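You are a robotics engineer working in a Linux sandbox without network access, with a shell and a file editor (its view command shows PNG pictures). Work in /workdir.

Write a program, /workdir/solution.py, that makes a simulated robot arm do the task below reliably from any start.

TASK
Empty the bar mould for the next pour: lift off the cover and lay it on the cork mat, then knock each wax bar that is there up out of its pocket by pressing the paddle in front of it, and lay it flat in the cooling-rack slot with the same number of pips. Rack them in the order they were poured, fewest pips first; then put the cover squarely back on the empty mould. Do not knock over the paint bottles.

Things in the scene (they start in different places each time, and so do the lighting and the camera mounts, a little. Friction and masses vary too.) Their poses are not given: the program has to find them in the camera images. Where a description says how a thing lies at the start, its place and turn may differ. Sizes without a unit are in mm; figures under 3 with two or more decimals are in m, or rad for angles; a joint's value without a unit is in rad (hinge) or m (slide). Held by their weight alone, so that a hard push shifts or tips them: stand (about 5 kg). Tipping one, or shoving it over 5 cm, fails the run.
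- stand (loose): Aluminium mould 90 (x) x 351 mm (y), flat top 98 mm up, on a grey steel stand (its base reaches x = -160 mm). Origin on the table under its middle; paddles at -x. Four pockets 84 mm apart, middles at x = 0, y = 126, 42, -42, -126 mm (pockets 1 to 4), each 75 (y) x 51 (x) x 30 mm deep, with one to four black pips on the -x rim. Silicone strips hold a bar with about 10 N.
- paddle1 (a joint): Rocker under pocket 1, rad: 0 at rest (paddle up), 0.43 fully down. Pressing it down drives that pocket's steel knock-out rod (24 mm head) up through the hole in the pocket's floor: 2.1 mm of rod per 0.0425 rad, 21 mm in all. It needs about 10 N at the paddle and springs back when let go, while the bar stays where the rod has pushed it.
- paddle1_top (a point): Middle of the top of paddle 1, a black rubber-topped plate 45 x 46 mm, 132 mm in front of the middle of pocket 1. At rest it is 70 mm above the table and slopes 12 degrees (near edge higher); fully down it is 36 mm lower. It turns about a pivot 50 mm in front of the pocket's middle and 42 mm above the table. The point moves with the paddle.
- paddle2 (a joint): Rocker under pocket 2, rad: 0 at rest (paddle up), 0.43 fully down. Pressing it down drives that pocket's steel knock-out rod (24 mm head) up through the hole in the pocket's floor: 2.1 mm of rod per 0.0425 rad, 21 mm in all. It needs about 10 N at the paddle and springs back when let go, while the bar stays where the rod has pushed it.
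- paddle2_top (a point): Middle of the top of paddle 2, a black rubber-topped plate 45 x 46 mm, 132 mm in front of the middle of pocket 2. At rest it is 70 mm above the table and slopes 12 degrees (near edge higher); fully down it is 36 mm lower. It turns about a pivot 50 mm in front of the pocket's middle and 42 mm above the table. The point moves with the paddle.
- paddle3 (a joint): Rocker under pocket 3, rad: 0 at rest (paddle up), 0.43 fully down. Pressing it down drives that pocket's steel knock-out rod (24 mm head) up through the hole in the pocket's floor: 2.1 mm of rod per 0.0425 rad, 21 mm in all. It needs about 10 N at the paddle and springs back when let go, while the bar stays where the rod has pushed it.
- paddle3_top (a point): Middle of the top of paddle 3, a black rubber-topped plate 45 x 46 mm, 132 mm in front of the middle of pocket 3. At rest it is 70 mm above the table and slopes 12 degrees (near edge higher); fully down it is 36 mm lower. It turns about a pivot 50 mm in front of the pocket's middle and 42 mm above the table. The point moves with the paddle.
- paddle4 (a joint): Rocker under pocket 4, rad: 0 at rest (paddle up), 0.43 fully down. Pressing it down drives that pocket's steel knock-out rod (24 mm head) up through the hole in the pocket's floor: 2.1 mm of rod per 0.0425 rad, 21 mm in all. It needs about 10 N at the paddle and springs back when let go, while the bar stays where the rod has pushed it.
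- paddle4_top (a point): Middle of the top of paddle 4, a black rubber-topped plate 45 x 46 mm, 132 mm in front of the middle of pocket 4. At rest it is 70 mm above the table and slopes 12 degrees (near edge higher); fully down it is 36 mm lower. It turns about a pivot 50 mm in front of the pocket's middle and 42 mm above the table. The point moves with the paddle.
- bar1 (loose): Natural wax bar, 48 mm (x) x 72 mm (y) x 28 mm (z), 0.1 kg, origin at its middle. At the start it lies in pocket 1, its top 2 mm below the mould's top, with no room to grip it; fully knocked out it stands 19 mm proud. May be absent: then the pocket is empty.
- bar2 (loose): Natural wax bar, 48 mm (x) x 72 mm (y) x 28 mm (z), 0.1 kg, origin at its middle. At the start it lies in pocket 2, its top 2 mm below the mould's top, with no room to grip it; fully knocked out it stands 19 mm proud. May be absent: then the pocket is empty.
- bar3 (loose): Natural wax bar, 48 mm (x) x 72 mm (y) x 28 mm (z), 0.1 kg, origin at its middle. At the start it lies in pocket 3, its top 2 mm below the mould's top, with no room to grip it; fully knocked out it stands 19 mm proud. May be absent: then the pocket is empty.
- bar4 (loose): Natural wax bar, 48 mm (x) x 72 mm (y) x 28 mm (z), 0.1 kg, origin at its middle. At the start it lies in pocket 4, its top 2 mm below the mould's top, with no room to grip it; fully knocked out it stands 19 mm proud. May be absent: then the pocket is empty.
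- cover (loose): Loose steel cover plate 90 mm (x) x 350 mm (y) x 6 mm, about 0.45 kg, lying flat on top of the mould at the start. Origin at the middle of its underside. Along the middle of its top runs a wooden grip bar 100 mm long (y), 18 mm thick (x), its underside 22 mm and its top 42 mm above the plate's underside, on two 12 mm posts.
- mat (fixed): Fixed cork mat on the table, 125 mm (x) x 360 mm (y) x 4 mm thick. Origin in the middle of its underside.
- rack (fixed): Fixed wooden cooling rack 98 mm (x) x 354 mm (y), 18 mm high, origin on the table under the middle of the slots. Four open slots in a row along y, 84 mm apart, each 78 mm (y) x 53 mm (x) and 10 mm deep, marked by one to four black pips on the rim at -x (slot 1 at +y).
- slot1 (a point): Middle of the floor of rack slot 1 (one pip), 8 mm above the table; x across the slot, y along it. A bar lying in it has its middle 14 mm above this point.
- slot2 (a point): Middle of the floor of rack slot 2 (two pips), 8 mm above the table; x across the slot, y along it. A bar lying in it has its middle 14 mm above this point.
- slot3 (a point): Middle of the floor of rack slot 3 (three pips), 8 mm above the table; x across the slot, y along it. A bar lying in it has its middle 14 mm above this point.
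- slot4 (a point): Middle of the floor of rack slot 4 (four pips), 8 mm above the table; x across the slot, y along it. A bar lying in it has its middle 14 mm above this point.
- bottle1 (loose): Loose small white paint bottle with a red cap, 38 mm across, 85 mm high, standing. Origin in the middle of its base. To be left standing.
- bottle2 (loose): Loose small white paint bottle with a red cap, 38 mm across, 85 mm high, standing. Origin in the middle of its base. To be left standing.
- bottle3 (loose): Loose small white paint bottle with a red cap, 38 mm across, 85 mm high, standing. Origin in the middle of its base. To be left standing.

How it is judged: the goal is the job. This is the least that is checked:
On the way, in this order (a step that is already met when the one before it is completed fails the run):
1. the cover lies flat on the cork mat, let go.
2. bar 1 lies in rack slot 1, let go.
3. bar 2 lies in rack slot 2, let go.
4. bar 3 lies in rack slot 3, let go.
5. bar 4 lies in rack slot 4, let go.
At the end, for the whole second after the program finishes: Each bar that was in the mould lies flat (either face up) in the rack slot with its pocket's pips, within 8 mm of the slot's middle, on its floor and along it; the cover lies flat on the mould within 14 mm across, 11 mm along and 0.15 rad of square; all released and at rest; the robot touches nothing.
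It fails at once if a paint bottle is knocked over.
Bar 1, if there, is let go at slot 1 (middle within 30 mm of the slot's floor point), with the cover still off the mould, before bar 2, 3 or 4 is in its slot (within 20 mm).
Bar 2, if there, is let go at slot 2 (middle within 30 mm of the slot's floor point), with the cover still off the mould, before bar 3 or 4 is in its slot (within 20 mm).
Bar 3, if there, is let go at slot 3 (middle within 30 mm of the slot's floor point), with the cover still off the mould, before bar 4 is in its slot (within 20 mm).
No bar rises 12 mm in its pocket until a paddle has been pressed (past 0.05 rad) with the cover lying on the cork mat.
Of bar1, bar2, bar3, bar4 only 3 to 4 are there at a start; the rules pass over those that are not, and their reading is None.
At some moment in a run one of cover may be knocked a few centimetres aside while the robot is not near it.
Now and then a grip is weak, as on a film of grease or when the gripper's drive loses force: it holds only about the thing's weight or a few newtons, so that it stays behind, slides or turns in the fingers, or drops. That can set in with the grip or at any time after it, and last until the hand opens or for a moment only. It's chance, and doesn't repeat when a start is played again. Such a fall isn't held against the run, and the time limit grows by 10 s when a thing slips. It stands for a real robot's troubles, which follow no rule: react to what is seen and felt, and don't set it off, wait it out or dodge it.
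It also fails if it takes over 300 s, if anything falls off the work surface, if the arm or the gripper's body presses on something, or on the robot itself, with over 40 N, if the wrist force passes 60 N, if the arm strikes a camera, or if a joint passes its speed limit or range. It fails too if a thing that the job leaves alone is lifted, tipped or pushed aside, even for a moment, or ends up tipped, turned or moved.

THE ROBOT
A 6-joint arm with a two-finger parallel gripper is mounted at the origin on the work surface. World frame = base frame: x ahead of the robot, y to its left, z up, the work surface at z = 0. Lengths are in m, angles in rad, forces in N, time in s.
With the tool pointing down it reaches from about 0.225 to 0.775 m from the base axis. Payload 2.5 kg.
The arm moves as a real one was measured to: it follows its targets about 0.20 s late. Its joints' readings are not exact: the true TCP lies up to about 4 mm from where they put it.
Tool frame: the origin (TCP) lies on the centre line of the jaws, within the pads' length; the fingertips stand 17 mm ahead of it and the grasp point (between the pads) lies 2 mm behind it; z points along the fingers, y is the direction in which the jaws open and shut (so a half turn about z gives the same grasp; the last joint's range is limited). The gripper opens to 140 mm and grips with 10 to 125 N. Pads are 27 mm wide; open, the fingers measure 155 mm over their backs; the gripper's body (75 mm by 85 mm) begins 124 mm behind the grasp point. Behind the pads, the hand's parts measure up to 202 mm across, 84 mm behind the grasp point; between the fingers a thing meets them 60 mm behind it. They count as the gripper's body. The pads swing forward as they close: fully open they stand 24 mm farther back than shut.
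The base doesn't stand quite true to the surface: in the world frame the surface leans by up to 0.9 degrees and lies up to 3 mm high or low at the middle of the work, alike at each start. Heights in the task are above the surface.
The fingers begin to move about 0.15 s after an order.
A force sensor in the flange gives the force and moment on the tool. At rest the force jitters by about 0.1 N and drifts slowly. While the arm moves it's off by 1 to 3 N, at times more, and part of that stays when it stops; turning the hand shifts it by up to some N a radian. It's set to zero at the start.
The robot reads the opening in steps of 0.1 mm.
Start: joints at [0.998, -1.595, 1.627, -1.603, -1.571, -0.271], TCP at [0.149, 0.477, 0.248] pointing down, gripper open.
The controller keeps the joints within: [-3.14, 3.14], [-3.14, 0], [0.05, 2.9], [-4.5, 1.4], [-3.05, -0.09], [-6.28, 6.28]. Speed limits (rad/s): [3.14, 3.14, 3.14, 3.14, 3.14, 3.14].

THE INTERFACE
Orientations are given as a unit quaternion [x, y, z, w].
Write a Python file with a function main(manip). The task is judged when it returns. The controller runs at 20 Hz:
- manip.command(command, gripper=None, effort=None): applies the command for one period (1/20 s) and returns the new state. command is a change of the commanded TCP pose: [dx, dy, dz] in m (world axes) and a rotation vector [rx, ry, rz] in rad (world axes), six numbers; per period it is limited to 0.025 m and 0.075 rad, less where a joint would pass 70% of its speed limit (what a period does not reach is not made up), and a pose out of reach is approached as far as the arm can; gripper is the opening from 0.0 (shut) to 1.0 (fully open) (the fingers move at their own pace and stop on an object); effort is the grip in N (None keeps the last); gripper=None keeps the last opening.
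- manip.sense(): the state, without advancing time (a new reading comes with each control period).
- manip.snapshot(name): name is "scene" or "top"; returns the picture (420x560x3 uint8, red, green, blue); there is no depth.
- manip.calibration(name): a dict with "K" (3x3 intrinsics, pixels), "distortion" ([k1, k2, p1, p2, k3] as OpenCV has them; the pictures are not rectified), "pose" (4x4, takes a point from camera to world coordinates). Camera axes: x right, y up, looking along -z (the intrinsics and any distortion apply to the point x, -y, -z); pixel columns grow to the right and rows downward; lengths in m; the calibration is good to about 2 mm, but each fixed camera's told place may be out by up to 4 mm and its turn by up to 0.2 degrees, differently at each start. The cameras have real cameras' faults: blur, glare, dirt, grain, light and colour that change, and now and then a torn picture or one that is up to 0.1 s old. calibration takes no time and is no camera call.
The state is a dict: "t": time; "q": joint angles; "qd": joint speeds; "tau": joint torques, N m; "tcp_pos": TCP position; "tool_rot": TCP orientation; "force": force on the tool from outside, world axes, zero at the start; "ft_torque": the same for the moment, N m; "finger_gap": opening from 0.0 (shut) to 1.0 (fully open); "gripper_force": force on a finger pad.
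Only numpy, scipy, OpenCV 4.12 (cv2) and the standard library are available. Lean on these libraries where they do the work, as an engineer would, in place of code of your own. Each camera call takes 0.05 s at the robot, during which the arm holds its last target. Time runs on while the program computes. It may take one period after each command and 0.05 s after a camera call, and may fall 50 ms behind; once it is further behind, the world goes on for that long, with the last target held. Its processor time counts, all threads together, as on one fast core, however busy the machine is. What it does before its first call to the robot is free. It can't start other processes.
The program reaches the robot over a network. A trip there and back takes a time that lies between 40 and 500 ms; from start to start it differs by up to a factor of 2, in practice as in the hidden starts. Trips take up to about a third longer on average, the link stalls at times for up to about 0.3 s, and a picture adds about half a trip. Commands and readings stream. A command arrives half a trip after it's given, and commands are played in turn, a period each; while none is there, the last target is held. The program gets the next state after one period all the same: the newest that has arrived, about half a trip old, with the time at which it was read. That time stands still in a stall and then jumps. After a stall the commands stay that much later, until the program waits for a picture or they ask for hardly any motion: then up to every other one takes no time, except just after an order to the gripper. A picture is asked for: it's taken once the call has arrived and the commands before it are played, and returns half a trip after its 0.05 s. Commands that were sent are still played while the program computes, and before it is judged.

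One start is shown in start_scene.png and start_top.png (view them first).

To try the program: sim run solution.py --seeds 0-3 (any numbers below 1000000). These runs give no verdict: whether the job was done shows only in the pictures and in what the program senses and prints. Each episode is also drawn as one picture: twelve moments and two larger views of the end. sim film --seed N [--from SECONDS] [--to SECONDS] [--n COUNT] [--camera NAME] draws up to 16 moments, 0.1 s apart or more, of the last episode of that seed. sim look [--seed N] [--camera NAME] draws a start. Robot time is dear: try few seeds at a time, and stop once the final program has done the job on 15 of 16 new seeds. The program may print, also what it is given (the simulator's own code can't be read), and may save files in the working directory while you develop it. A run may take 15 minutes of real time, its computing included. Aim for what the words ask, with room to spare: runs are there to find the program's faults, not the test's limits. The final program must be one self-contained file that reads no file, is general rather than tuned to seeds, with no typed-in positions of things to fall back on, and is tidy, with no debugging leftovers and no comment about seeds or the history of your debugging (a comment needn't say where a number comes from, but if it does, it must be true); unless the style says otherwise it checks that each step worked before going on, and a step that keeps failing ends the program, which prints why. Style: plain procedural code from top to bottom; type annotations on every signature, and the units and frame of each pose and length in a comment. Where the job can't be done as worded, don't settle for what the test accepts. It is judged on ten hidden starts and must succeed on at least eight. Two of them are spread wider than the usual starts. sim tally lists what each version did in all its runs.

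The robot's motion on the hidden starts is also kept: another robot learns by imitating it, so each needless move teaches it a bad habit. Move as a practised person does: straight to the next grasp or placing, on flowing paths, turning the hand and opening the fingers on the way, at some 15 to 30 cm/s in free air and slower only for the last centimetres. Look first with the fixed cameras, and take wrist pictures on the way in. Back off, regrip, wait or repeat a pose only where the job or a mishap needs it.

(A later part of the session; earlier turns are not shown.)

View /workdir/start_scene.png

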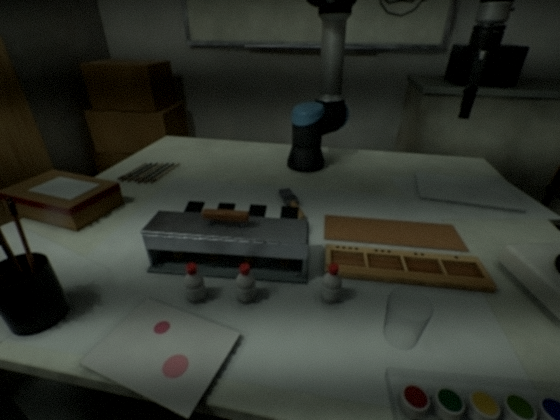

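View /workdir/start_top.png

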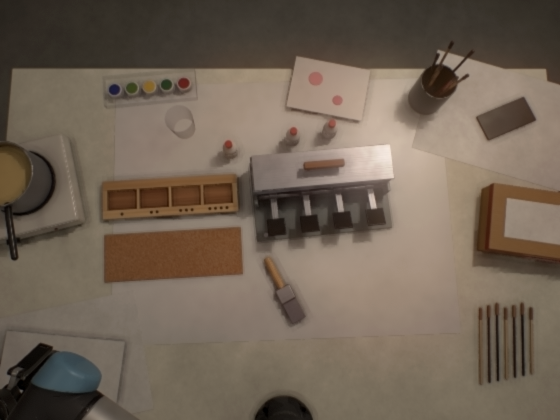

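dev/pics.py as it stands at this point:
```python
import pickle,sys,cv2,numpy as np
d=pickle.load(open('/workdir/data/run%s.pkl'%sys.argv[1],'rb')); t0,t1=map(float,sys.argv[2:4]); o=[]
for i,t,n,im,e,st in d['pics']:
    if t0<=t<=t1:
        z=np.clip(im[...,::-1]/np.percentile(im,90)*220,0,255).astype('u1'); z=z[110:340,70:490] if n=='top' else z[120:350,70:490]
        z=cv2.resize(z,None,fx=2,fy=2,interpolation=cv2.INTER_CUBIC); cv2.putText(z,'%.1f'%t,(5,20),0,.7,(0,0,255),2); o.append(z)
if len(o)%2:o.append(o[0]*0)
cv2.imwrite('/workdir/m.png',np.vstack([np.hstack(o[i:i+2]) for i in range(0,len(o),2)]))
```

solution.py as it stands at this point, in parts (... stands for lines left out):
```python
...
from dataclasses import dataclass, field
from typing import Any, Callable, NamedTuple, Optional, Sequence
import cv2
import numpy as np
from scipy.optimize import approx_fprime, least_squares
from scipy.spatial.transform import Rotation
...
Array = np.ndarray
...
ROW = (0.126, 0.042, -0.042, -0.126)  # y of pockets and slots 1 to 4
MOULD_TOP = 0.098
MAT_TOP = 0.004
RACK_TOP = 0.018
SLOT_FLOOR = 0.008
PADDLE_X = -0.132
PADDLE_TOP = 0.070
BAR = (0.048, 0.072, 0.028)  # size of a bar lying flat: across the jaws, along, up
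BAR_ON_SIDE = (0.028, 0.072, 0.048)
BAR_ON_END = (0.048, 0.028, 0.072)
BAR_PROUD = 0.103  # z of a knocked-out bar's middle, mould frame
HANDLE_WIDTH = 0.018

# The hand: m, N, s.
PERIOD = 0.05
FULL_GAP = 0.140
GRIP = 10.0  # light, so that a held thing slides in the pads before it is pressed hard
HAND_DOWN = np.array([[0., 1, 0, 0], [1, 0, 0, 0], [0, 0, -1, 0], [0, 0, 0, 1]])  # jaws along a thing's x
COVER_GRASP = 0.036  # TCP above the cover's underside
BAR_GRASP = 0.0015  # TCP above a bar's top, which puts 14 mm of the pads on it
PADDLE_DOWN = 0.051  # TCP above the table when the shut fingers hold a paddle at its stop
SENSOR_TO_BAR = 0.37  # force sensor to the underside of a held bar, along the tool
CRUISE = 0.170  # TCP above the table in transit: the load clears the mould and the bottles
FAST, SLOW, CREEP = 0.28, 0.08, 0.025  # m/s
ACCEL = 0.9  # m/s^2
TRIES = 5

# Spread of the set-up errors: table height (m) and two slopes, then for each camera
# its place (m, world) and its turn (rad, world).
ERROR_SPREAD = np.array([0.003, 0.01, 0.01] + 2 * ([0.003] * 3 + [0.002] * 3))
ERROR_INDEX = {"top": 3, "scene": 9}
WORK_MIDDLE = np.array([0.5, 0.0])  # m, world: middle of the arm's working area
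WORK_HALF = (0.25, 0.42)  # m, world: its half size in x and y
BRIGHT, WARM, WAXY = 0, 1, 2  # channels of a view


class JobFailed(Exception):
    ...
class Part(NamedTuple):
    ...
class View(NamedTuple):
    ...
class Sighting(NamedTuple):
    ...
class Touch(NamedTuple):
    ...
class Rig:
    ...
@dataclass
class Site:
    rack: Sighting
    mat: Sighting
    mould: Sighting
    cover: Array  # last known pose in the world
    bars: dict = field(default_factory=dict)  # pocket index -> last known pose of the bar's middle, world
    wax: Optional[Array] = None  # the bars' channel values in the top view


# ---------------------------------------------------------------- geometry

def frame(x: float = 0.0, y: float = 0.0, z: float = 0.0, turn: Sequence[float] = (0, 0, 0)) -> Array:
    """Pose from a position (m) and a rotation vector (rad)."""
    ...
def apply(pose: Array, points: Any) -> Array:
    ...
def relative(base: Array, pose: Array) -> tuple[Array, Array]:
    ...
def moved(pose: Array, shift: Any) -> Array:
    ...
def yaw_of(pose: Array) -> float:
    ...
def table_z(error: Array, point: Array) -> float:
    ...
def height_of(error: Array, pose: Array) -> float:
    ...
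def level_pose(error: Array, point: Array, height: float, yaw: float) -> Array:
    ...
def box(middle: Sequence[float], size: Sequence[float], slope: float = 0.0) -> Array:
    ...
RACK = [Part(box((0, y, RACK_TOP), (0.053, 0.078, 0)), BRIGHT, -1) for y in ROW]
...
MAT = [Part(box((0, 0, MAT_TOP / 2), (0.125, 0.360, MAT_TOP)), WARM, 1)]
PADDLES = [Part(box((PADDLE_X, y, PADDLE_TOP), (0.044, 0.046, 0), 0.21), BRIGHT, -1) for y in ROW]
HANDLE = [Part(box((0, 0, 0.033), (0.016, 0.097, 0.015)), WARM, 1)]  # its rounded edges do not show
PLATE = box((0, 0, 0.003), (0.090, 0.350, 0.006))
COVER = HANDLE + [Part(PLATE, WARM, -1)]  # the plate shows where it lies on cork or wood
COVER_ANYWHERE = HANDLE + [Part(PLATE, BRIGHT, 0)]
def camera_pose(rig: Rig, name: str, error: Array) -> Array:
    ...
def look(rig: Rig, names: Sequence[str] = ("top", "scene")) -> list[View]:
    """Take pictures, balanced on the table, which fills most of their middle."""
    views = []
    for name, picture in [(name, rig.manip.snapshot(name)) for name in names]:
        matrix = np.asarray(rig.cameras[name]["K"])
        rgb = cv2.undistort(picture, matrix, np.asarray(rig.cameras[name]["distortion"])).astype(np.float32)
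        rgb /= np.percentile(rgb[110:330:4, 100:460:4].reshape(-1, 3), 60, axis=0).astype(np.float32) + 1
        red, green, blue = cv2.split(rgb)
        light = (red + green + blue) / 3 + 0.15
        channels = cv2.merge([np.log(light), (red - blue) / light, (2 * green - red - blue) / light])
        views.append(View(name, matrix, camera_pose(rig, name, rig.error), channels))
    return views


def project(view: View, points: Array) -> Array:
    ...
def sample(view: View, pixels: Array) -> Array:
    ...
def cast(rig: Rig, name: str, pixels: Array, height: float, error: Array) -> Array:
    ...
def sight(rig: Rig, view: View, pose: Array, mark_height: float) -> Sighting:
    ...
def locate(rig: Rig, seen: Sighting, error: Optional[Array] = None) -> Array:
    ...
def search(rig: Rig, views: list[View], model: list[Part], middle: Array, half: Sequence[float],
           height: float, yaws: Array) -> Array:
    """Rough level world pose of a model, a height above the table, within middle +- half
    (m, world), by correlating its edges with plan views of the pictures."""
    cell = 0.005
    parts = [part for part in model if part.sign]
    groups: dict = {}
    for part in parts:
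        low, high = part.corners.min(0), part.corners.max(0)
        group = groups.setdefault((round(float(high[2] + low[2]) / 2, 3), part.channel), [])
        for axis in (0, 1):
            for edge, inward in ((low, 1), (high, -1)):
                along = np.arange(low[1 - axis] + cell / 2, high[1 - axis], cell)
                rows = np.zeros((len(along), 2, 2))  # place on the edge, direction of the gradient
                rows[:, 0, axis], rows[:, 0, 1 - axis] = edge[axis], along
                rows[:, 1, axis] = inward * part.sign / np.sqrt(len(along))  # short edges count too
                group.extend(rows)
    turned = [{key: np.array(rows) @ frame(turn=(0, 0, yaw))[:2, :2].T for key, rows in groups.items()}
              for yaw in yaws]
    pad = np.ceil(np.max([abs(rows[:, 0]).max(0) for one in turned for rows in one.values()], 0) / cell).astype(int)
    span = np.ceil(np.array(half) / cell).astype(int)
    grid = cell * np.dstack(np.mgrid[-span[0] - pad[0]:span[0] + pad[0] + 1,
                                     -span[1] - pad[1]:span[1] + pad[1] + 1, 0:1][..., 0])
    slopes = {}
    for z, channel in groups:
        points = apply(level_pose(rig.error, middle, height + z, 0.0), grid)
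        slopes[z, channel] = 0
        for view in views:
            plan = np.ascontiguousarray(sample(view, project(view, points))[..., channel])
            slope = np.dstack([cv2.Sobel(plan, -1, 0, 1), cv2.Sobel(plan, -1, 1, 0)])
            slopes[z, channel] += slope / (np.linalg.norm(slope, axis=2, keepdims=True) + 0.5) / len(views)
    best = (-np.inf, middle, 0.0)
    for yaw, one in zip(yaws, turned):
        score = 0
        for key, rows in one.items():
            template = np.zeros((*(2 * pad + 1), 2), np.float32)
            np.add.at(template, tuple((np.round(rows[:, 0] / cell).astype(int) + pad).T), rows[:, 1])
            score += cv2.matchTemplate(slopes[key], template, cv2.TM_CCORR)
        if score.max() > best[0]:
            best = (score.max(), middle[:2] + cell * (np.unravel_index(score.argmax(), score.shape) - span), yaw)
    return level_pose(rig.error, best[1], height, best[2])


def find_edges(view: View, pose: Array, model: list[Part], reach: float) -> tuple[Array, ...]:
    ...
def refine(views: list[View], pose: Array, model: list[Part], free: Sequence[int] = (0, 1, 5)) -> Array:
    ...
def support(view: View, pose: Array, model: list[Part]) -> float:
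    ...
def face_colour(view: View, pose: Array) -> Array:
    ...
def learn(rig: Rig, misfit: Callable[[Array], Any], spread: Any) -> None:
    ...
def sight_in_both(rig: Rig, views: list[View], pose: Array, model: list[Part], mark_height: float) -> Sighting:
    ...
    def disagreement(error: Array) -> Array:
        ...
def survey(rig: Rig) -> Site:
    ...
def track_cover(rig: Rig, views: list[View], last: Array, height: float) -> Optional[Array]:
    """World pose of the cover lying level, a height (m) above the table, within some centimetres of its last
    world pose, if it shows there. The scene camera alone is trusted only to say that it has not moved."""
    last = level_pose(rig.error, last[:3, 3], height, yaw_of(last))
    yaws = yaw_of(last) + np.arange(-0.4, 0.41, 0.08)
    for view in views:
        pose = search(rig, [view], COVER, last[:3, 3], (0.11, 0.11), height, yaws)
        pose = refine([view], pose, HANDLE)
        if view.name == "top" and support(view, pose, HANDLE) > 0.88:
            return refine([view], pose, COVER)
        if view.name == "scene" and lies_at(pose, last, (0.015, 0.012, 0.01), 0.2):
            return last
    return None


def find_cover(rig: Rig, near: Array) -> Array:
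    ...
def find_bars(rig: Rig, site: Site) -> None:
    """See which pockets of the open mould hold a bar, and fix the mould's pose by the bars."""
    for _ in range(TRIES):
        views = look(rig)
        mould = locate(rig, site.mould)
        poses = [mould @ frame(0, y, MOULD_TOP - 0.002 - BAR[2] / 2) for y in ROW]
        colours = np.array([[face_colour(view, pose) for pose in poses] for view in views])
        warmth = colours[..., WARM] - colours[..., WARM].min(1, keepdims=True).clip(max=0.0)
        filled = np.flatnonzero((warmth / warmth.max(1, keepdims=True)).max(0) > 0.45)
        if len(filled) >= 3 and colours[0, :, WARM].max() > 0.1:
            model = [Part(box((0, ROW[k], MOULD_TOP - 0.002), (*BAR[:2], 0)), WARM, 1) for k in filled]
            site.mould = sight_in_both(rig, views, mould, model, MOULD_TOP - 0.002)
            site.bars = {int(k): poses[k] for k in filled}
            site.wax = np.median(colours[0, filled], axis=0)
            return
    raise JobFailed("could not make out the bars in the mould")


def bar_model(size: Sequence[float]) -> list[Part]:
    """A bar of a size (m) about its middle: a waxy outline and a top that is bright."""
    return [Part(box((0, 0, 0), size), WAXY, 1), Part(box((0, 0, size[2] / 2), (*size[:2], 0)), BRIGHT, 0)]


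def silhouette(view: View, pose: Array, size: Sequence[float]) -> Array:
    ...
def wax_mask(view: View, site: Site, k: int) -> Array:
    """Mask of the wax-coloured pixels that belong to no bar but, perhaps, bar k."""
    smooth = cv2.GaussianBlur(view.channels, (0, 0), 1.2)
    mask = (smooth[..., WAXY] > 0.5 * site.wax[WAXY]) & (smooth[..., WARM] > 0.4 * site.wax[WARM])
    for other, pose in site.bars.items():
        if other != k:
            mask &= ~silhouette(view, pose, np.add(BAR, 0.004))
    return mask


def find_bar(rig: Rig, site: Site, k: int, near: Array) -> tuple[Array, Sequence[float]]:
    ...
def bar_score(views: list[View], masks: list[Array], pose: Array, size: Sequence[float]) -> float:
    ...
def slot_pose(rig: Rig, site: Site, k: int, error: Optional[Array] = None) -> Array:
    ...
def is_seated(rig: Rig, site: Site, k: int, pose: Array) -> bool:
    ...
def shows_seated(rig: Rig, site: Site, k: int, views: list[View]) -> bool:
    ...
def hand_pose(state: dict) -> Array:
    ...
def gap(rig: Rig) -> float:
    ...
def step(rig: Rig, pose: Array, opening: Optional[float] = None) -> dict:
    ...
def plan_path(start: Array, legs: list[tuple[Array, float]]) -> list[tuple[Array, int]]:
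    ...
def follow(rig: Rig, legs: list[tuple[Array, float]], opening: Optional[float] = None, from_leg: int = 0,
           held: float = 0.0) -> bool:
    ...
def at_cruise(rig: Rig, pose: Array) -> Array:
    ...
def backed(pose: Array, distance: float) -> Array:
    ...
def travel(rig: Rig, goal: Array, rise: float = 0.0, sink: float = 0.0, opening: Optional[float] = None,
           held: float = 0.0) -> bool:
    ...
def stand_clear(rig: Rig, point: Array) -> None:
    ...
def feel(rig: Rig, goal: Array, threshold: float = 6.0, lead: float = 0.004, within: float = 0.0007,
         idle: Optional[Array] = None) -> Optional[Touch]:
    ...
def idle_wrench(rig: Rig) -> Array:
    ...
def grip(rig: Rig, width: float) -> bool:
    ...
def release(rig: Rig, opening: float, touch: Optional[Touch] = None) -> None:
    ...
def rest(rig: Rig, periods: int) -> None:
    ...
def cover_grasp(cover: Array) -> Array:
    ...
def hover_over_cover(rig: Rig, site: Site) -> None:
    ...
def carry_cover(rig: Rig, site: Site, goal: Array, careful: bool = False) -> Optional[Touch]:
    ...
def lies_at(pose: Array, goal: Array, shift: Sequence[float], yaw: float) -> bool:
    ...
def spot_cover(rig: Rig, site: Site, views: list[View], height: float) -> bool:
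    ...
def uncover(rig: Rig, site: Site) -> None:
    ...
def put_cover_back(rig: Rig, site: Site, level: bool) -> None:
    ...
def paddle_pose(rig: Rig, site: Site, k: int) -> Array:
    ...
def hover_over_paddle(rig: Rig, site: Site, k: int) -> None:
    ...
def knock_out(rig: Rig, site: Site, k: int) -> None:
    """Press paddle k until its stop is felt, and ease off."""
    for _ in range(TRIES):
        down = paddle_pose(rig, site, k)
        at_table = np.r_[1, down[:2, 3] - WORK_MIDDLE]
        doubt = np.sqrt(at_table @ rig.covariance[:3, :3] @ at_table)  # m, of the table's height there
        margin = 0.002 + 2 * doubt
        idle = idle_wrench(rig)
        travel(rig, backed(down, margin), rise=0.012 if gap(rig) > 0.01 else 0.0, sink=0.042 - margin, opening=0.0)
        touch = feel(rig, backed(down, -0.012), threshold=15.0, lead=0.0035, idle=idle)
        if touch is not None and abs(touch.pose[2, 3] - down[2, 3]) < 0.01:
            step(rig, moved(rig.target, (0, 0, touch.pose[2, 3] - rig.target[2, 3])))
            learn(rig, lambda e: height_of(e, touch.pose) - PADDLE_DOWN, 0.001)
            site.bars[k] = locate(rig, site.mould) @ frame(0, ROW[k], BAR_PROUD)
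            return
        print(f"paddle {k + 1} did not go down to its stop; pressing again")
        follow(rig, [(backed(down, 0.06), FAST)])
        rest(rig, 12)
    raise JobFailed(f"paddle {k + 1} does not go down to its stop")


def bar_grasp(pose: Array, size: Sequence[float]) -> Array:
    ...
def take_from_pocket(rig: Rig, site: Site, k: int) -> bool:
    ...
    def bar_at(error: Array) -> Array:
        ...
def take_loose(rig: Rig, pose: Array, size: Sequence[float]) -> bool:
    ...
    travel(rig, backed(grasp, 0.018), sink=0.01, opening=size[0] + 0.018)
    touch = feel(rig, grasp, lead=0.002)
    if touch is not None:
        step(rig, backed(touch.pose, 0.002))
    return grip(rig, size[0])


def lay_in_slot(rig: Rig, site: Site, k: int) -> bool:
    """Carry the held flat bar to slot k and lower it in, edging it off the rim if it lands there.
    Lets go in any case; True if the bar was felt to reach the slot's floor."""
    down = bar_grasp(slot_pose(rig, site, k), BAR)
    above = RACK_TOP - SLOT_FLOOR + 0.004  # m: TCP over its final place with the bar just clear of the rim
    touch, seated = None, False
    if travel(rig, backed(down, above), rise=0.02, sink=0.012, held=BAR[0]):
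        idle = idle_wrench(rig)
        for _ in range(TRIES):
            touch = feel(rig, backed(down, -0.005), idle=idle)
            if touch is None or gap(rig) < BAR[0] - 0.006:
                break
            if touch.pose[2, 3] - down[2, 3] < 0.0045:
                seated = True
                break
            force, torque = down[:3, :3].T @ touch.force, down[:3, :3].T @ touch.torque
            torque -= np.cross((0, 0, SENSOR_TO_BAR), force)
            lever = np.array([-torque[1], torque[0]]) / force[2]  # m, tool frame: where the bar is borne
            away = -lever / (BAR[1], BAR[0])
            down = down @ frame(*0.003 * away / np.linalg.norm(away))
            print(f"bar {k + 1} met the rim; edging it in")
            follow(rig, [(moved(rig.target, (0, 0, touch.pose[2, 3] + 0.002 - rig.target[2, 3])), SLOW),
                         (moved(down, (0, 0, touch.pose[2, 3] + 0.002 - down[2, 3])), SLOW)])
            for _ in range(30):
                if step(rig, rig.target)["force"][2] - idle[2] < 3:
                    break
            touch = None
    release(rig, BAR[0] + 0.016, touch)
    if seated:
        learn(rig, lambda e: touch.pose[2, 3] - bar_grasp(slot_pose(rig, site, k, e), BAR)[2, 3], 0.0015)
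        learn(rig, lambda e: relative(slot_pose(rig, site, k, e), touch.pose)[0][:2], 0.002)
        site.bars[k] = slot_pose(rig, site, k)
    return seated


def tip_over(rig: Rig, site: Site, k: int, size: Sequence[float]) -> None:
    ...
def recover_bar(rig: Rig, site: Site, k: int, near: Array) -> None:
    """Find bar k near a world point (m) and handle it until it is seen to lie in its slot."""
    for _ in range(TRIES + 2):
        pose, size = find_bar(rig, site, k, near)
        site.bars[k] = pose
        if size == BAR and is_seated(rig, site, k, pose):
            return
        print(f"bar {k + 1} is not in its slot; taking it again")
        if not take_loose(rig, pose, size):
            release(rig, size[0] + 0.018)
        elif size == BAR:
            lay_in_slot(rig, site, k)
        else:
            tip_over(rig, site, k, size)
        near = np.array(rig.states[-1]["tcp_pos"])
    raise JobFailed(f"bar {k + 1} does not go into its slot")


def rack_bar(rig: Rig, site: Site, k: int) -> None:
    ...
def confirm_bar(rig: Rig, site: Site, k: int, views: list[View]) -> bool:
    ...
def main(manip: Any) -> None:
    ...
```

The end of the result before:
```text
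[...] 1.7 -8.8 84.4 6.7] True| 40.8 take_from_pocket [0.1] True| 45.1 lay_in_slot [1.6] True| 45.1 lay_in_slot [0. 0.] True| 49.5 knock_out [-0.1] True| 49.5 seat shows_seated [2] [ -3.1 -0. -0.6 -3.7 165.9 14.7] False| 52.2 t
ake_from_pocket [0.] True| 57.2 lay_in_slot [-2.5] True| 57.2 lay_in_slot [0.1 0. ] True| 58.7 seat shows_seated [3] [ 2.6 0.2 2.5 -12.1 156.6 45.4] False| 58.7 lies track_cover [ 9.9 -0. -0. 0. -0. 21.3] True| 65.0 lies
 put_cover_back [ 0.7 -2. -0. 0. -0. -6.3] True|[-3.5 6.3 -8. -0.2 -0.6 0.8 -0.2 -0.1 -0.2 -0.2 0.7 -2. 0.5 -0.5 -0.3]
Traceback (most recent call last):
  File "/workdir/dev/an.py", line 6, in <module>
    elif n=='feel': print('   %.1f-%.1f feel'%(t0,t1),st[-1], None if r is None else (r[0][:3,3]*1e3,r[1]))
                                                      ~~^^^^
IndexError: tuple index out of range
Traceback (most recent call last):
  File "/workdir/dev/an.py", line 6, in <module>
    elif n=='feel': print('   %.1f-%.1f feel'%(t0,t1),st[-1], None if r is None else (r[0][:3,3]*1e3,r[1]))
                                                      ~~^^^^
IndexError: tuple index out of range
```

```bash
cd /workdir; python - <<'E'
s=open('solution.py').read()
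s=s.replace("PADDLE_DOWN = 0.051","PADDLE_DOWN = 0.0485").replace("BAR_PROUD = 0.103","BAR_PROUD = 0.104").replace("BAR_GRASP = 0.0015","BAR_GRASP = 0.0005").replace("puts 14 mm","puts 15 mm")
s=s.replace("np.array([0.003, 0.01, 0.01]","np.array([0.004, 0.01, 0.01]")
s=s.replace("backed(down, -0.012), threshold=15.0, lead=0.0035","backed(down, -0.015), threshold=15.0, lead=0.0035").replace("abs(touch.pose[2, 3] - down[2, 3]) < 0.01:","abs(touch.pose[2, 3] - down[2, 3]) < 0.004 + 4 * doubt:")
s=s.replace("""    for view in views:
        pose = search(rig, [view], COVER, last[:3, 3], (0.11, 0.11), height, yaws)
        pose = refine([view], pose, HANDLE)
        if view.name == "top" and support(view, pose, HANDLE) > 0.88:
            return refine([view], pose, COVER)
        if view.name == "scene" and lies_at(pose, last, (0.015, 0.012, 0.01), 0.2):
            return last
""","""    model = COVER if height < RACK_TOP else HANDLE
    for view in views:
        pose = search(rig, [view], model, last[:3, 3], (0.11, 0.11), height, yaws)
        if view.name == "scene":
            if lies_at(refine([view], pose, model), last, (0.016, 0.012, 0.01), 0.2):
                return last
        else:
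            pose = refine([view], pose, HANDLE)
            if support(view, pose, HANDLE) > 0.88:
                return pose
""")
open('solution.py','w').write(s)
E
sed -i 's/    elif n==.feel.: .*/    elif n=="feel": print("   %.1f-%.1f feel"%(t0,t1),st[-1:], None if r is None else (r[0][:3,3]*1e3,r[1]))/' dev/an.py
cat > dev/rp.py <<'E'
import sys;sys.path.insert(0,'/workdir')
from solution import *
import solution as S,pickle,glob
np.set_printoptions(precision=1,suppress=True,linewidth=220)
class M:
    def snapshot(s,n): return s.im[n]
def load(f):
    d=pickle.load(open(f,'rb')); rig=Rig(M(),d['cal'],np.eye(4),[]); rig.error=d['err']; s=d['site']
    site=Site(Sighting(*s['rack']),Sighting(*s['mat']),Sighting(*s['mould']),s['cover'],dict(s['bars']),s['wax'])
    groups={}
    for i,t,n,im,e,st in d['pics']: groups.setdefault((i,t,tuple(st)),{})[n]=im
    def gen():
        for (i,t,st),ims in groups.items():
            rig.manip.im=ims; yield t,st,look(rig,list(ims))
    return d,rig,site,gen()
E
cat > dev/t4.py <<'E'
from rp import *
var={'wax':lambda s:[Part(box((0,0,0),s),WAXY,1)],'wax+top':lambda s:[Part(box((0,0,0),s),WAXY,1),Part(box((0,0,s[2]/2),(*s[:2],0)),BRIGHT,1)],'old':bar_model}
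R={k:[] for k in list(var)+['reg']}
def soft(view,pose,size,px):
    h=cv2.convexHull(project(view,apply(pose,box((0,0,0),size))).astype('f4'),returnPoints=False)[:,0]; c=project(view,apply(pose,box((0,0,0),size)))[h]
    e=np.roll(c,-1,0)-c; n=e[:,::-1]*(1,-1)/np.linalg.norm(e,axis=1,keepdims=True); n*=np.sign(((c-c.mean(0))*n).sum(1))[:,None]
    return 1/(1+np.exp(np.clip((px@n.T-(c*n).sum(1)).max(1)/.8,-30,30)))
def reg(views,site,k,pose,size):
    D=[]
    for v in views:
        m=silhouette(v,pose,np.add(size,.025))
        for j,p in site.bars.items():
            if j!=k: m&=~silhouette(v,p,np.add(BAR,.006))
        y,x=np.nonzero(m); w=v.channels[y,x,WAXY]; lv=np.median(v.channels[...,WAXY][silhouette(v,pose,np.multiply(size,.7))])
        D.append((v,np.c_[x,y],np.clip(w/lv,-.2,1.2)))
    U=np.array([.003]*3+[.03]*3)
    def res(u):
        p=pose@frame(*(u*U)[:3],(u*U)[3:]); return np.concatenate([soft(v,p,size,px)-o for v,px,o in D]+[.3*u])
    u=least_squares(res,np.zeros(6),diff_step=1e-3,max_nfev=8,x_scale=1).x*U
    return pose@frame(*u[:3],u[3:])
for f in glob.glob('/workdir/data/run*.pkl'):
    d,rig,site,G=load(f); allb=dict(site.bars)
    done={e[5][0]:e[2] for e in d['ev'] if e[0]=='lay_in_slot'}
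    for t,st,V in G:
        if len(V)<2: continue
        site.bars={k:slot_pose(rig,site,k) for k in done if done[k]<t}
        if not site.bars: continue
        k=max(site.bars); slot=site.bars[k]; fill=[np.mean(wax_mask(v,site,k)[silhouette(v,slot,BAR)]) for v in V]
        o=[]
        if min(fill)>.5:
            for nm in R:
                p=reg(V,site,k,slot,BAR) if nm=='reg' else refine(V,slot,var[nm](BAR),range(6)); R[nm].append(np.r_[relative(slot,p)]*1e3)
            o=[R['wax+top'][-1],R['reg'][-1]]
        print(f[17:],'%.0f'%t,k,np.array(fill)*100,site.wax*100,*o)
for k,v in R.items(): print(k,len(v),np.mean(v,0),np.std(v,0),np.abs(v).max(0))
E
cd dev; python t4.py
```

```text
17030.pkl 26 0 [98.8 89.8] [ 9.8 38.9 12.5] [  1.8  -0.4  -3.2  11.1 -85.4   5.5] [ -0.3   0.1   3.4  35.6 -93.1 -31.6]
17030.pkl 38 1 [97.7 83.4] [ 9.8 38.9 12.5] [  2.1  -1.9  -3.1  15.6 -67.2  -4.2] [ 0.7 -0.6  3.9 -5.  12.9 54.3]
17030.pkl 50 2 [95.1 77.9] [ 9.8 38.9 12.5] [ -1.1  -0.5   0.7   5.1 102.2   3.6] [  2.   -0.2   5.7  23.9 -51.1 -13.6]
17030.pkl 59 3 [ 0.  74.3] [ 9.8 38.9 12.5]
26672.pkl 28 0 [93.8 60.3] [ 8.6 38.4 14.6] [  0.6   0.1  -3.3   1.4 -75.7   1.7] [  -2.5    1.9    4.7   27.5 -180.6    6.3]
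26672.pkl 41 1 [91.4 55.3] [ 8.6 38.4 14.6] [  0.3  -1.9  -2.9 -30.4 -53.    8.5] [  -2.4   -0.2    1.8    5.5 -170.6  -30.6]
26672.pkl 53 2 [86.5 63.3] [ 8.6 38.4 14.6] [ -0.5  -3.6  -3.  -54.6   1.7  -0.9] [  -2.2   -0.5    2.5  -41.7 -134.6    1.4]
26672.pkl 63 3 [97.  64.3] [ 8.6 38.4 14.6] [ -0.5   0.7  -2.7  27.9 -25.7   1.1] [ -0.5   1.7   1.   63.9 -31.9 -34.3]
9909.pkl 26 0 [95.5 91.1] [ 3.6 35.5 14.1] [ -2.2   0.2  -2.1 -17.6 108.4  11.9] [  2.5   0.6   0.1 -37.2   9.6  35.2]
9909.pkl 38 1 [89.4 90.5] [ 3.6 35.5 14.1] [ -2.2   1.2  -1.7 -10.6  83.6   2.2] [ 1.8  1.   0.  -5.  22.7 14.5]
9909.pkl 49 2 [90.3 85.9] [ 3.6 35.5 14.1] [ -3.2  -0.   -0.5  -3.  169.1  13.4] [  3.7  -0.6   0.3 -12.6   7.6  13.9]
9909.pkl 59 3 [97.7 95.7] [ 3.6 35.5 14.1] [ -3.    0.9  -1.5   8.4 174.9  21.5] [  2.9  -0.1  -0.9 -86.5  57.6  66.7]
94077.pkl 27 0 [93.7 89.3] [ 4.3 36.1 13.1] [-1.4 -2.9  1.6  5.  -6.5  1.3] [ -1.6   1.2   1.1 -40.7  -2.6  32. ]
94077.pkl 39 1 [92.  85.7] [ 4.3 36.1 13.1] [ -2.8   0.3   0.9  27.5 141.4   7.9] [ -1.5   0.4   1.  -32.  -68.   39.4]
94077.pkl 52 2 [97.1 89.3] [ 4.3 36.1 13.1] [-1.   0.8 -0.7 30.3 29.8  1. ] [ -0.3   0.2   1.3 -49.1  -9.4  37.2]
94077.pkl 61 3 [98.6 89.4] [ 4.3 36.1 13.1] [ -1.6   0.1  -1.3   4.6 115.3   5.4] [ -0.7   0.2   2.2 -22.3  16.8   9.8]
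90369.pkl 35 0 [95.1 55.2] [10.4 41.  14.5] [ 0.  -1.8 -1.2  3.1 19.5  5.7] [  -0.6   -0.3    6.5   -5.9 -361.2   44.2]
90369.pkl 47 0 [89.2 60.1] [10.4 41.  14.5] [-0.4 -1.4 -1.3 20.3 41.5  4.9] [   1.9   -3.     7.5  -33.5 -387.5  -52.1]
90369.pkl 49 0 [91.4 72.7] [10.4 41.  14.5] [ 0.6 -1.  -1.5 16.4 -4.8  0.7] [   2.2   -1.5    5.3  -24.3 -330.5   -9.4]
90369.pkl 66 1 [84.2 61.4] [10.4 41.  14.5] [ -2.9   2.7  -2.    9.  -10.9   6.2] [  -2.4    5.5    3.8   15.  -254.7  -27.1]
90369.pkl 77 3 [81. 36.] [10.4 41.  14.5]
90369.pkl 80 3 [85.8 66.1] [10.4 41.  14.5] [ 0.9 -2.7 -0.9  5.3 -4.9  6.4] [  0.7  -2.8   3.9 123.3 -70.3 -55.2]
90369.pkl 82 3 [83.3 35.6] [10.4 41.  14.5]
20395.pkl 53 0 [93.8 55. ] [-1.1 39.5 14.3] [ -2.2  -0.5  -2.5  12.1 -21.5   1.2] [ -0.8   1.3  -1.5  -7.9 115.9  19.7]
20395.pkl 57 0 [94.9 34.7] [-1.1 39.5 14.3]
20395.pkl 69 1 [87.3 13.6] [-1.1 39.5 14.3]
20395.pkl 78 3 [96.4 69.7] [-1.1 39.5 14.3] [ -0.5   0.3  -4.6  18.7 -31.1  17.5] [  0.4  -1.    0.1  26.7 -68.4   1.9]
49593.pkl 33 0 [67.  59.2] [ 1.7 36.2 14.9] [  0.    1.5  -3.2  10.9 -18.9   0.2] [   2.7    2.7    3.6   63.4 -189.7  -61.1]
49593.pkl 45 1 [60.1 62.7] [ 1.7 36.2 14.9] [ -0.3   3.3  -3.1  44.5  -2.9 -14.2] [   3.8    8.1    5.1   -2.6 -224.2    5.2]
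49593.pkl 57 2 [59.9 60.6] [ 1.7 36.2 14.9] [  1.4   3.4  -4.1  39.4 -75.   -3.2] [   3.1    5.7    4.7    3.9 -253.5   23.2]
49593.pkl 67 3 [72.2 65.5] [ 1.7 36.2 14.9] [  1.    2.9  -4.6   8.3 -57.1  -6.1] [   2.5    1.     3.6   15.5 -276.2   -5.9]
71667.pkl 66 0 [84.7 59.1] [ 5.  30.7 12.1] [   1.     3.     1.1  -47.1 -113.1   13.2] [   1.3    3.3    5.3   -9.4 -375.9   62.9]
71667.pkl 70 0 [81.6 63.4] [ 5.  30.7 12.1] [   1.2    2.7    0.7  -42.1 -109.6   10.8] [   1.4    3.3    5.1  -35.3 -349.5   54.4]
71667.pkl 82 1 [82.9 64.7] [ 5.  30.7 12.1] [ -0.3  -0.6   2.4  31.6  -3.7 -20.4] [   1.2    0.8    4.7   28.5 -293.    -8.5]
71667.pkl 94 2 [89.  65.6] [ 5.  30.7 12.1] [-0.9 -1.2  0.7 56.1 24.6 22.7] [   0.2    2.1    3.7  -25.  -326.6   -4.5]
71667.pkl 103 3 [88.9 76.7] [ 5.  30.7 12.1] [-0.7 -0.1 -0.9 36.7 17.  -4.4] [  -0.7    2.6    7.6    1.1 -106.8   -0.5]
wax 31 [   0.4   -0.4    4.5   -5.8 -118.3  -10.9] [  1.2   2.    2.3  41.1 170.7  30.7] [  2.8   4.5   9.5 115.5 407.7  72.6]
wax+top 31 [-0.5  0.1 -1.5  7.9  8.5  3.9] [ 1.4  1.8  1.8 25.3 76.2  8.9] [  3.2   3.6   4.6  56.1 174.9  22.7]
old 31 [-0.6  0.  -0.5  2.1 10.4  5. ] [ 1.3  1.9  1.9 34.7 78.4 13.6] [  3.1   4.1   4.7 120.2 246.2  45.4]
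reg 31 [   0.6    1.1    3.1   -1.4 -140.9    6.1] [  1.9   2.3   2.4  39.4 145.7  33.9] [  3.8   8.1   7.6 123.3 387.5  66.7]
```

```bash
cd /workdir; python - <<'E'
s=open('solution.py').read()
s=s.replace("""        channels = cv2.merge([np.log(light), (red - blue) / light, (2 * green - red - blue) / light])
""","""        yellow = (2 * green - red - blue) / np.maximum(red - blue, 0.3 * light)  # wax against wood, lit or shaded
        channels = cv2.merge([np.log(light), (red - blue) / light, 0.5 * yellow])
""")
s=s.replace("(*size[:2], 0)), BRIGHT, 0)]","(*size[:2], 0)), BRIGHT, 1)]")
s=s.replace("site.wax = np.median(colours[0, filled], axis=0)","site.wax = {view.name: np.median(row[filled], axis=0) for view, row in zip(views, colours)}")
s=s.replace("wax: Optional[Array] = None  # the bars' channel values in the top view","wax: dict = field(default_factory=dict)  # camera -> the bars' channel values")
s=s.replace("    mask = (smooth[..., WAXY] > 0.5 * site.wax[WAXY]) & (smooth[..., WARM] > 0.4 * site.wax[WARM])","    wax = site.wax[view.name]\n    mask = (smooth[..., WAXY] > 0.5 * wax[WAXY]) & (smooth[..., WARM] > 0.4 * wax[WARM])")
open('solution.py','w').write(s)
s=open('dev/rp.py').read()
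s=s.replace("            rig.manip.im=ims; yield t,st,look(rig,list(ims))","""            rig.manip.im=ims; V=look(rig,list(ims))
            if st[-1:]==('find_bars',):
                m=locate(rig,site.mould); site.wax={v.name:np.median([face_colour(v,m@frame(0,ROW[k],.082)) for k in s['bars']],0) for v in V}
            yield t,st,V""")
open('dev/rp.py','w').write(s)
E
cat > dev/t4.py <<'E'
from rp import *
R=[];O=[]
for f in glob.glob('/workdir/data/run*.pkl'):
    d,rig,site,G=load(f)
    done={}
    for e in d['ev']:
        if e[0]=='lay_in_slot': done.setdefault(e[5][0],e[2])
    for t,st,V in G:
        if len(V)<2: continue
        site.bars={k:slot_pose(rig,site,k) for k in done if done[k]<t}
        if not site.bars: continue
        k=max(site.bars); slot=site.bars[k]; ms=[wax_mask(v,site,k) for v in V]; fill=[np.mean(m[silhouette(v,slot,BAR)]) for v,m in zip(V,ms)]
        o=[]
        if min(fill)>.3:
            p=refine(V,slot,bar_model(BAR),range(6)); R.append(np.r_[relative(slot,p)]*1e3)
            q=refine(V[:1],slot,bar_model(BAR)); q2=refine(V[1:],slot,bar_model(BAR),(1,2))
            o=[R[-1],relative(slot,q)[0][:2]*1e3,relative(slot,q2)[0][1:]*1e3]
        print(f[17:],'%.0f'%t,k,np.array(fill)*100,np.array([site.wax[n][1:] for n in site.wax]).ravel()*100,*o)
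        if k==0 and len(O)<12:
            row=[]
            for v,m in zip(V,ms):
                u=project(v,slot[:3,3]).astype(int); sl=np.s_[u[1]-25:u[1]+25,u[0]-35:u[0]+35]
                row+=[rig.manip.im[v.name][sl][...,::-1]/np.percentile(rig.manip.im[v.name],90)*220,np.dstack([v.channels[sl][...,2]*400+100]*3),np.dstack([m[sl]*255]*3)]
            O.append(np.hstack(row))
v=R;print(len(v),np.mean(v,0),np.std(v,0),np.abs(v).max(0))
cv2.imwrite('/workdir/m.png',cv2.resize(np.clip(np.vstack(O),0,255).astype('u1'),None,fx=3,fy=3))
E
cd dev; python t4.py
```

View /workdir/m.png

```text
17030.pkl 26 0 [92.2 83.1] [38.8 16.  38.3 17.4] [ -2.4  -0.    0.3  10.5 121.8  -1.7] [-0.7 -0. ] [-1.2 -3.4]
17030.pkl 38 1 [92.8 77.9] [38.8 16.  38.3 17.4] [  1.3  -3.3  -3.6  -0.2 -32.2   4.8] [-0.1 -2.9] [-3.7 -4.3]
17030.pkl 50 2 [90.7 72.8] [38.8 16.  38.3 17.4] [ -1.1  -1.2   0.8  -3.8 100.7   5.2] [ 0.5 -2. ] [-3.2  0.6]
17030.pkl 59 3 [ 0.  70.6] [38.8 16.  38.3 17.4]
26672.pkl 28 0 [90.8 60.9] [38.5 19.2 33.1 18.4] [   1.9    0.1   -4.2   -1.  -139.2    0.1] [-0.8  0.6] [-0.5 -2.3]
26672.pkl 41 1 [90.  55.3] [38.5 19.2 33.1 18.4] [  1.   -3.1  -3.5 -41.8 -79.3  15.3] [-0.9 -3.6] [-0.4 -1.3]
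26672.pkl 53 2 [83.6 59.9] [38.5 19.2 33.1 18.4] [ -0.8  -3.1  -2.5 -52.2  15.7   0.2] [-1.  -2.4] [-0.2 -1. ]
26672.pkl 63 3 [91.8 60.3] [38.5 19.2 33.1 18.4] [ -0.7   0.9  -1.9  14.7 -11.4  -6.1] [-1.4  1.4] [ 0.8 -1.4]
9909.pkl 26 0 [96.1 90.7] [35.5 20.2 34.3 22.1] [ -1.7   0.   -2.3 -29.   75.4   7.4] [-1.1 -0.5] [ 0.6 -1.6]
9909.pkl 38 1 [90.2 88.2] [35.5 20.2 34.3 22.1] [ -2.2   0.7  -1.6 -20.2  82.   11.5] [-1.3  0.4] [ 0.1 -1.1]
9909.pkl 49 2 [94.4 77.8] [35.5 20.2 34.3 22.1] [ -3.2  -0.   -0.5  -4.5 169.1  14.2] [-1.  -0.3] [-0.1 -0.3]
9909.pkl 59 3 [98.9 96.2] [35.5 20.2 34.3 22.1] [ -3.1   0.8  -1.5   1.4 176.6  20.9] [-0.8  0.4] [ 4.6 -1.1]
94077.pkl 27 0 [90.5 75. ] [36.  18.4 45.4 19.3] [ -0.9  -2.7   1.6  10.5 -48.1  -6. ] [-1.4 -2.4] [3.1 3.9]
94077.pkl 39 1 [88.1 74.3] [36.  18.4 45.4 19.3] [ -2.6  -0.5   0.8  18.3 130.   11.3] [-1.1 -1. ] [-1.   1.5]
94077.pkl 52 2 [93.4 77.3] [36.  18.4 45.4 19.3] [ -1.2   2.6  -0.4  26.2  61.7 -13.9] [-0.8  1.9] [ 3.2 -0.1]
94077.pkl 61 3 [94.4 76.2] [36.  18.4 45.4 19.3] [ -1.6   1.3  -1.6  22.3 113.7 -10. ] [-0.5  0.9] [-1.3 -1.6]
90369.pkl 35 0 [93.7 79.2] [41.  17.8 22.2 10.4] [ 0.4 -1.2 -0.1 18.4 -3.9  9.4] [ 0.4 -1.3] [-1.3 -1.8]
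90369.pkl 47 1 [87.1 67.3] [41.  17.8 22.2 10.4] [  1.4  -3.7  -2.7 -14.8 -50.2  14.3] [ 0.4 -2.9] [-4.3 -2.7]
90369.pkl 49 1 [84.7 79. ] [41.  17.8 22.2 10.4] [  1.6  -3.6  -3.1 -21.2 -58.2   9.5] [ 0.5 -2.9] [-3.7 -2.5]
90369.pkl 66 1 [84.5 73.9] [41.  17.8 22.2 10.4] [ -2.4   2.6  -2.6   2.4 -40.    5. ] [-3.2  3.3] [ 3.3 -0.1]
90369.pkl 77 3 [79.1 57.7] [41.  17.8 22.2 10.4] [  1.2  -2.2   0.7  29.9 -39.9  16.3] [ 0.9 -2.8] [-4.2 -0.8]
90369.pkl 80 3 [84.9 83.1] [41.  17.8 22.2 10.4] [  1.6  -2.    1.5  14.6 -70.3  12.7] [ 1.1 -3. ] [-3.8 -0.3]
90369.pkl 82 3 [81.2 56.6] [41.  17.8 22.2 10.4] [  1.2  -2.4   0.6  25.8 -32.6  17.9] [ 0.9 -2.8] [-4.3 -0.7]
20395.pkl 40 0 [0.2 0. ] [39.5 18.4 35.1 20.9]
20395.pkl 53 0 [91.4 64.5] [39.5 18.4 35.1 20.9] [-3.2 -1.1 -0.4 10.4 34.  11.3] [-2.9 -1.5] [-0.8  3.5]
20395.pkl 57 0 [92.5 48.7] [39.5 18.4 35.1 20.9] [ -2.3  -1.2  -0.8   1.4 -20.2   4. ] [-2.9 -1.9] [-0.9  2.1]
20395.pkl 69 1 [83.5 27.9] [39.5 18.4 35.1 20.9]
20395.pkl 78 3 [93.9 66.8] [39.5 18.4 35.1 20.9] [ -0.1   0.2  -5.1   2.8 -59.1  27.5] [-1.6 -0.4] [ 1.  -3.4]
49593.pkl 33 0 [71.1 48.8] [36.2 20.5 31.4 21. ] [  0.1   1.3  -2.9  15.7 -23.    1.7] [-0.7 -0.2] [ 2.7 -2.5]
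49593.pkl 45 1 [66.3 51.8] [36.2 20.5 31.4 21. ] [ -0.5   2.6  -2.7  26.2   7.1 -11. ] [-1.   1.1] [ 2.9 -2.6]
49593.pkl 57 2 [63.  49.9] [36.2 20.5 31.4 21. ] [  1.    3.2  -2.8  35.2 -38.9  -3.9] [-0.1  2. ] [ 2.8 -2.5]
49593.pkl 67 3 [71.6 54.5] [36.2 20.5 31.4 21. ] [  1.3   2.8  -4.2   5.7 -62.7  -6.5] [-0.3  1.8] [ 3.6 -3.2]
71667.pkl 46 0 [82.1 62. ] [31.  18.3 32.9 17.9] [  -1.4    3.6    3.6  -34.3 -119.2   16.7] [-2.   3.3] [3.2 8.5]
71667.pkl 56 0 [80.1 68.2] [31.  18.3 32.9 17.9] [   2.4    3.8    5.2  -18.6 -205.    22.5] [0.6 3.3] [1.2 2.6]
71667.pkl 66 0 [80.6 53.2] [31.  18.3 32.9 17.9] [   0.9    4.     5.5  -28.7 -161.3   11.1] [-0.   3.4] [ 0.7 -0.4]
71667.pkl 70 0 [77.5 58.8] [31.  18.3 32.9 17.9] [   2.3    3.6    4.9  -22.7 -225.9   18.6] [0.  3.4] [-0.2  1.3]
71667.pkl 82 1 [78.3 59.3] [31.  18.3 32.9 17.9] [  0.4  -0.4   0.5 -36.3 -41.6 -20.5] [ 0.  -0.3] [-2.8 -0.5]
71667.pkl 94 2 [82.9 61.8] [31.  18.3 32.9 17.9] [-0.7 -1.2  0.8 49.5 20.4 22.7] [-0.3 -1.3] [-3.3  0.8]
71667.pkl 103 3 [85.2 72.8] [31.  18.3 32.9 17.9] [ -0.3  -0.8  -1.1  44.7 -19.6   3.1] [-0.7 -0.6] [-1.7 -0.7]
36 [ -0.3   0.   -0.7   1.6 -13.1   6.5] [ 1.7  2.3  2.6 24.4 93.7 11.2] [  3.2   4.    5.5  52.2 225.9  27.5]
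```

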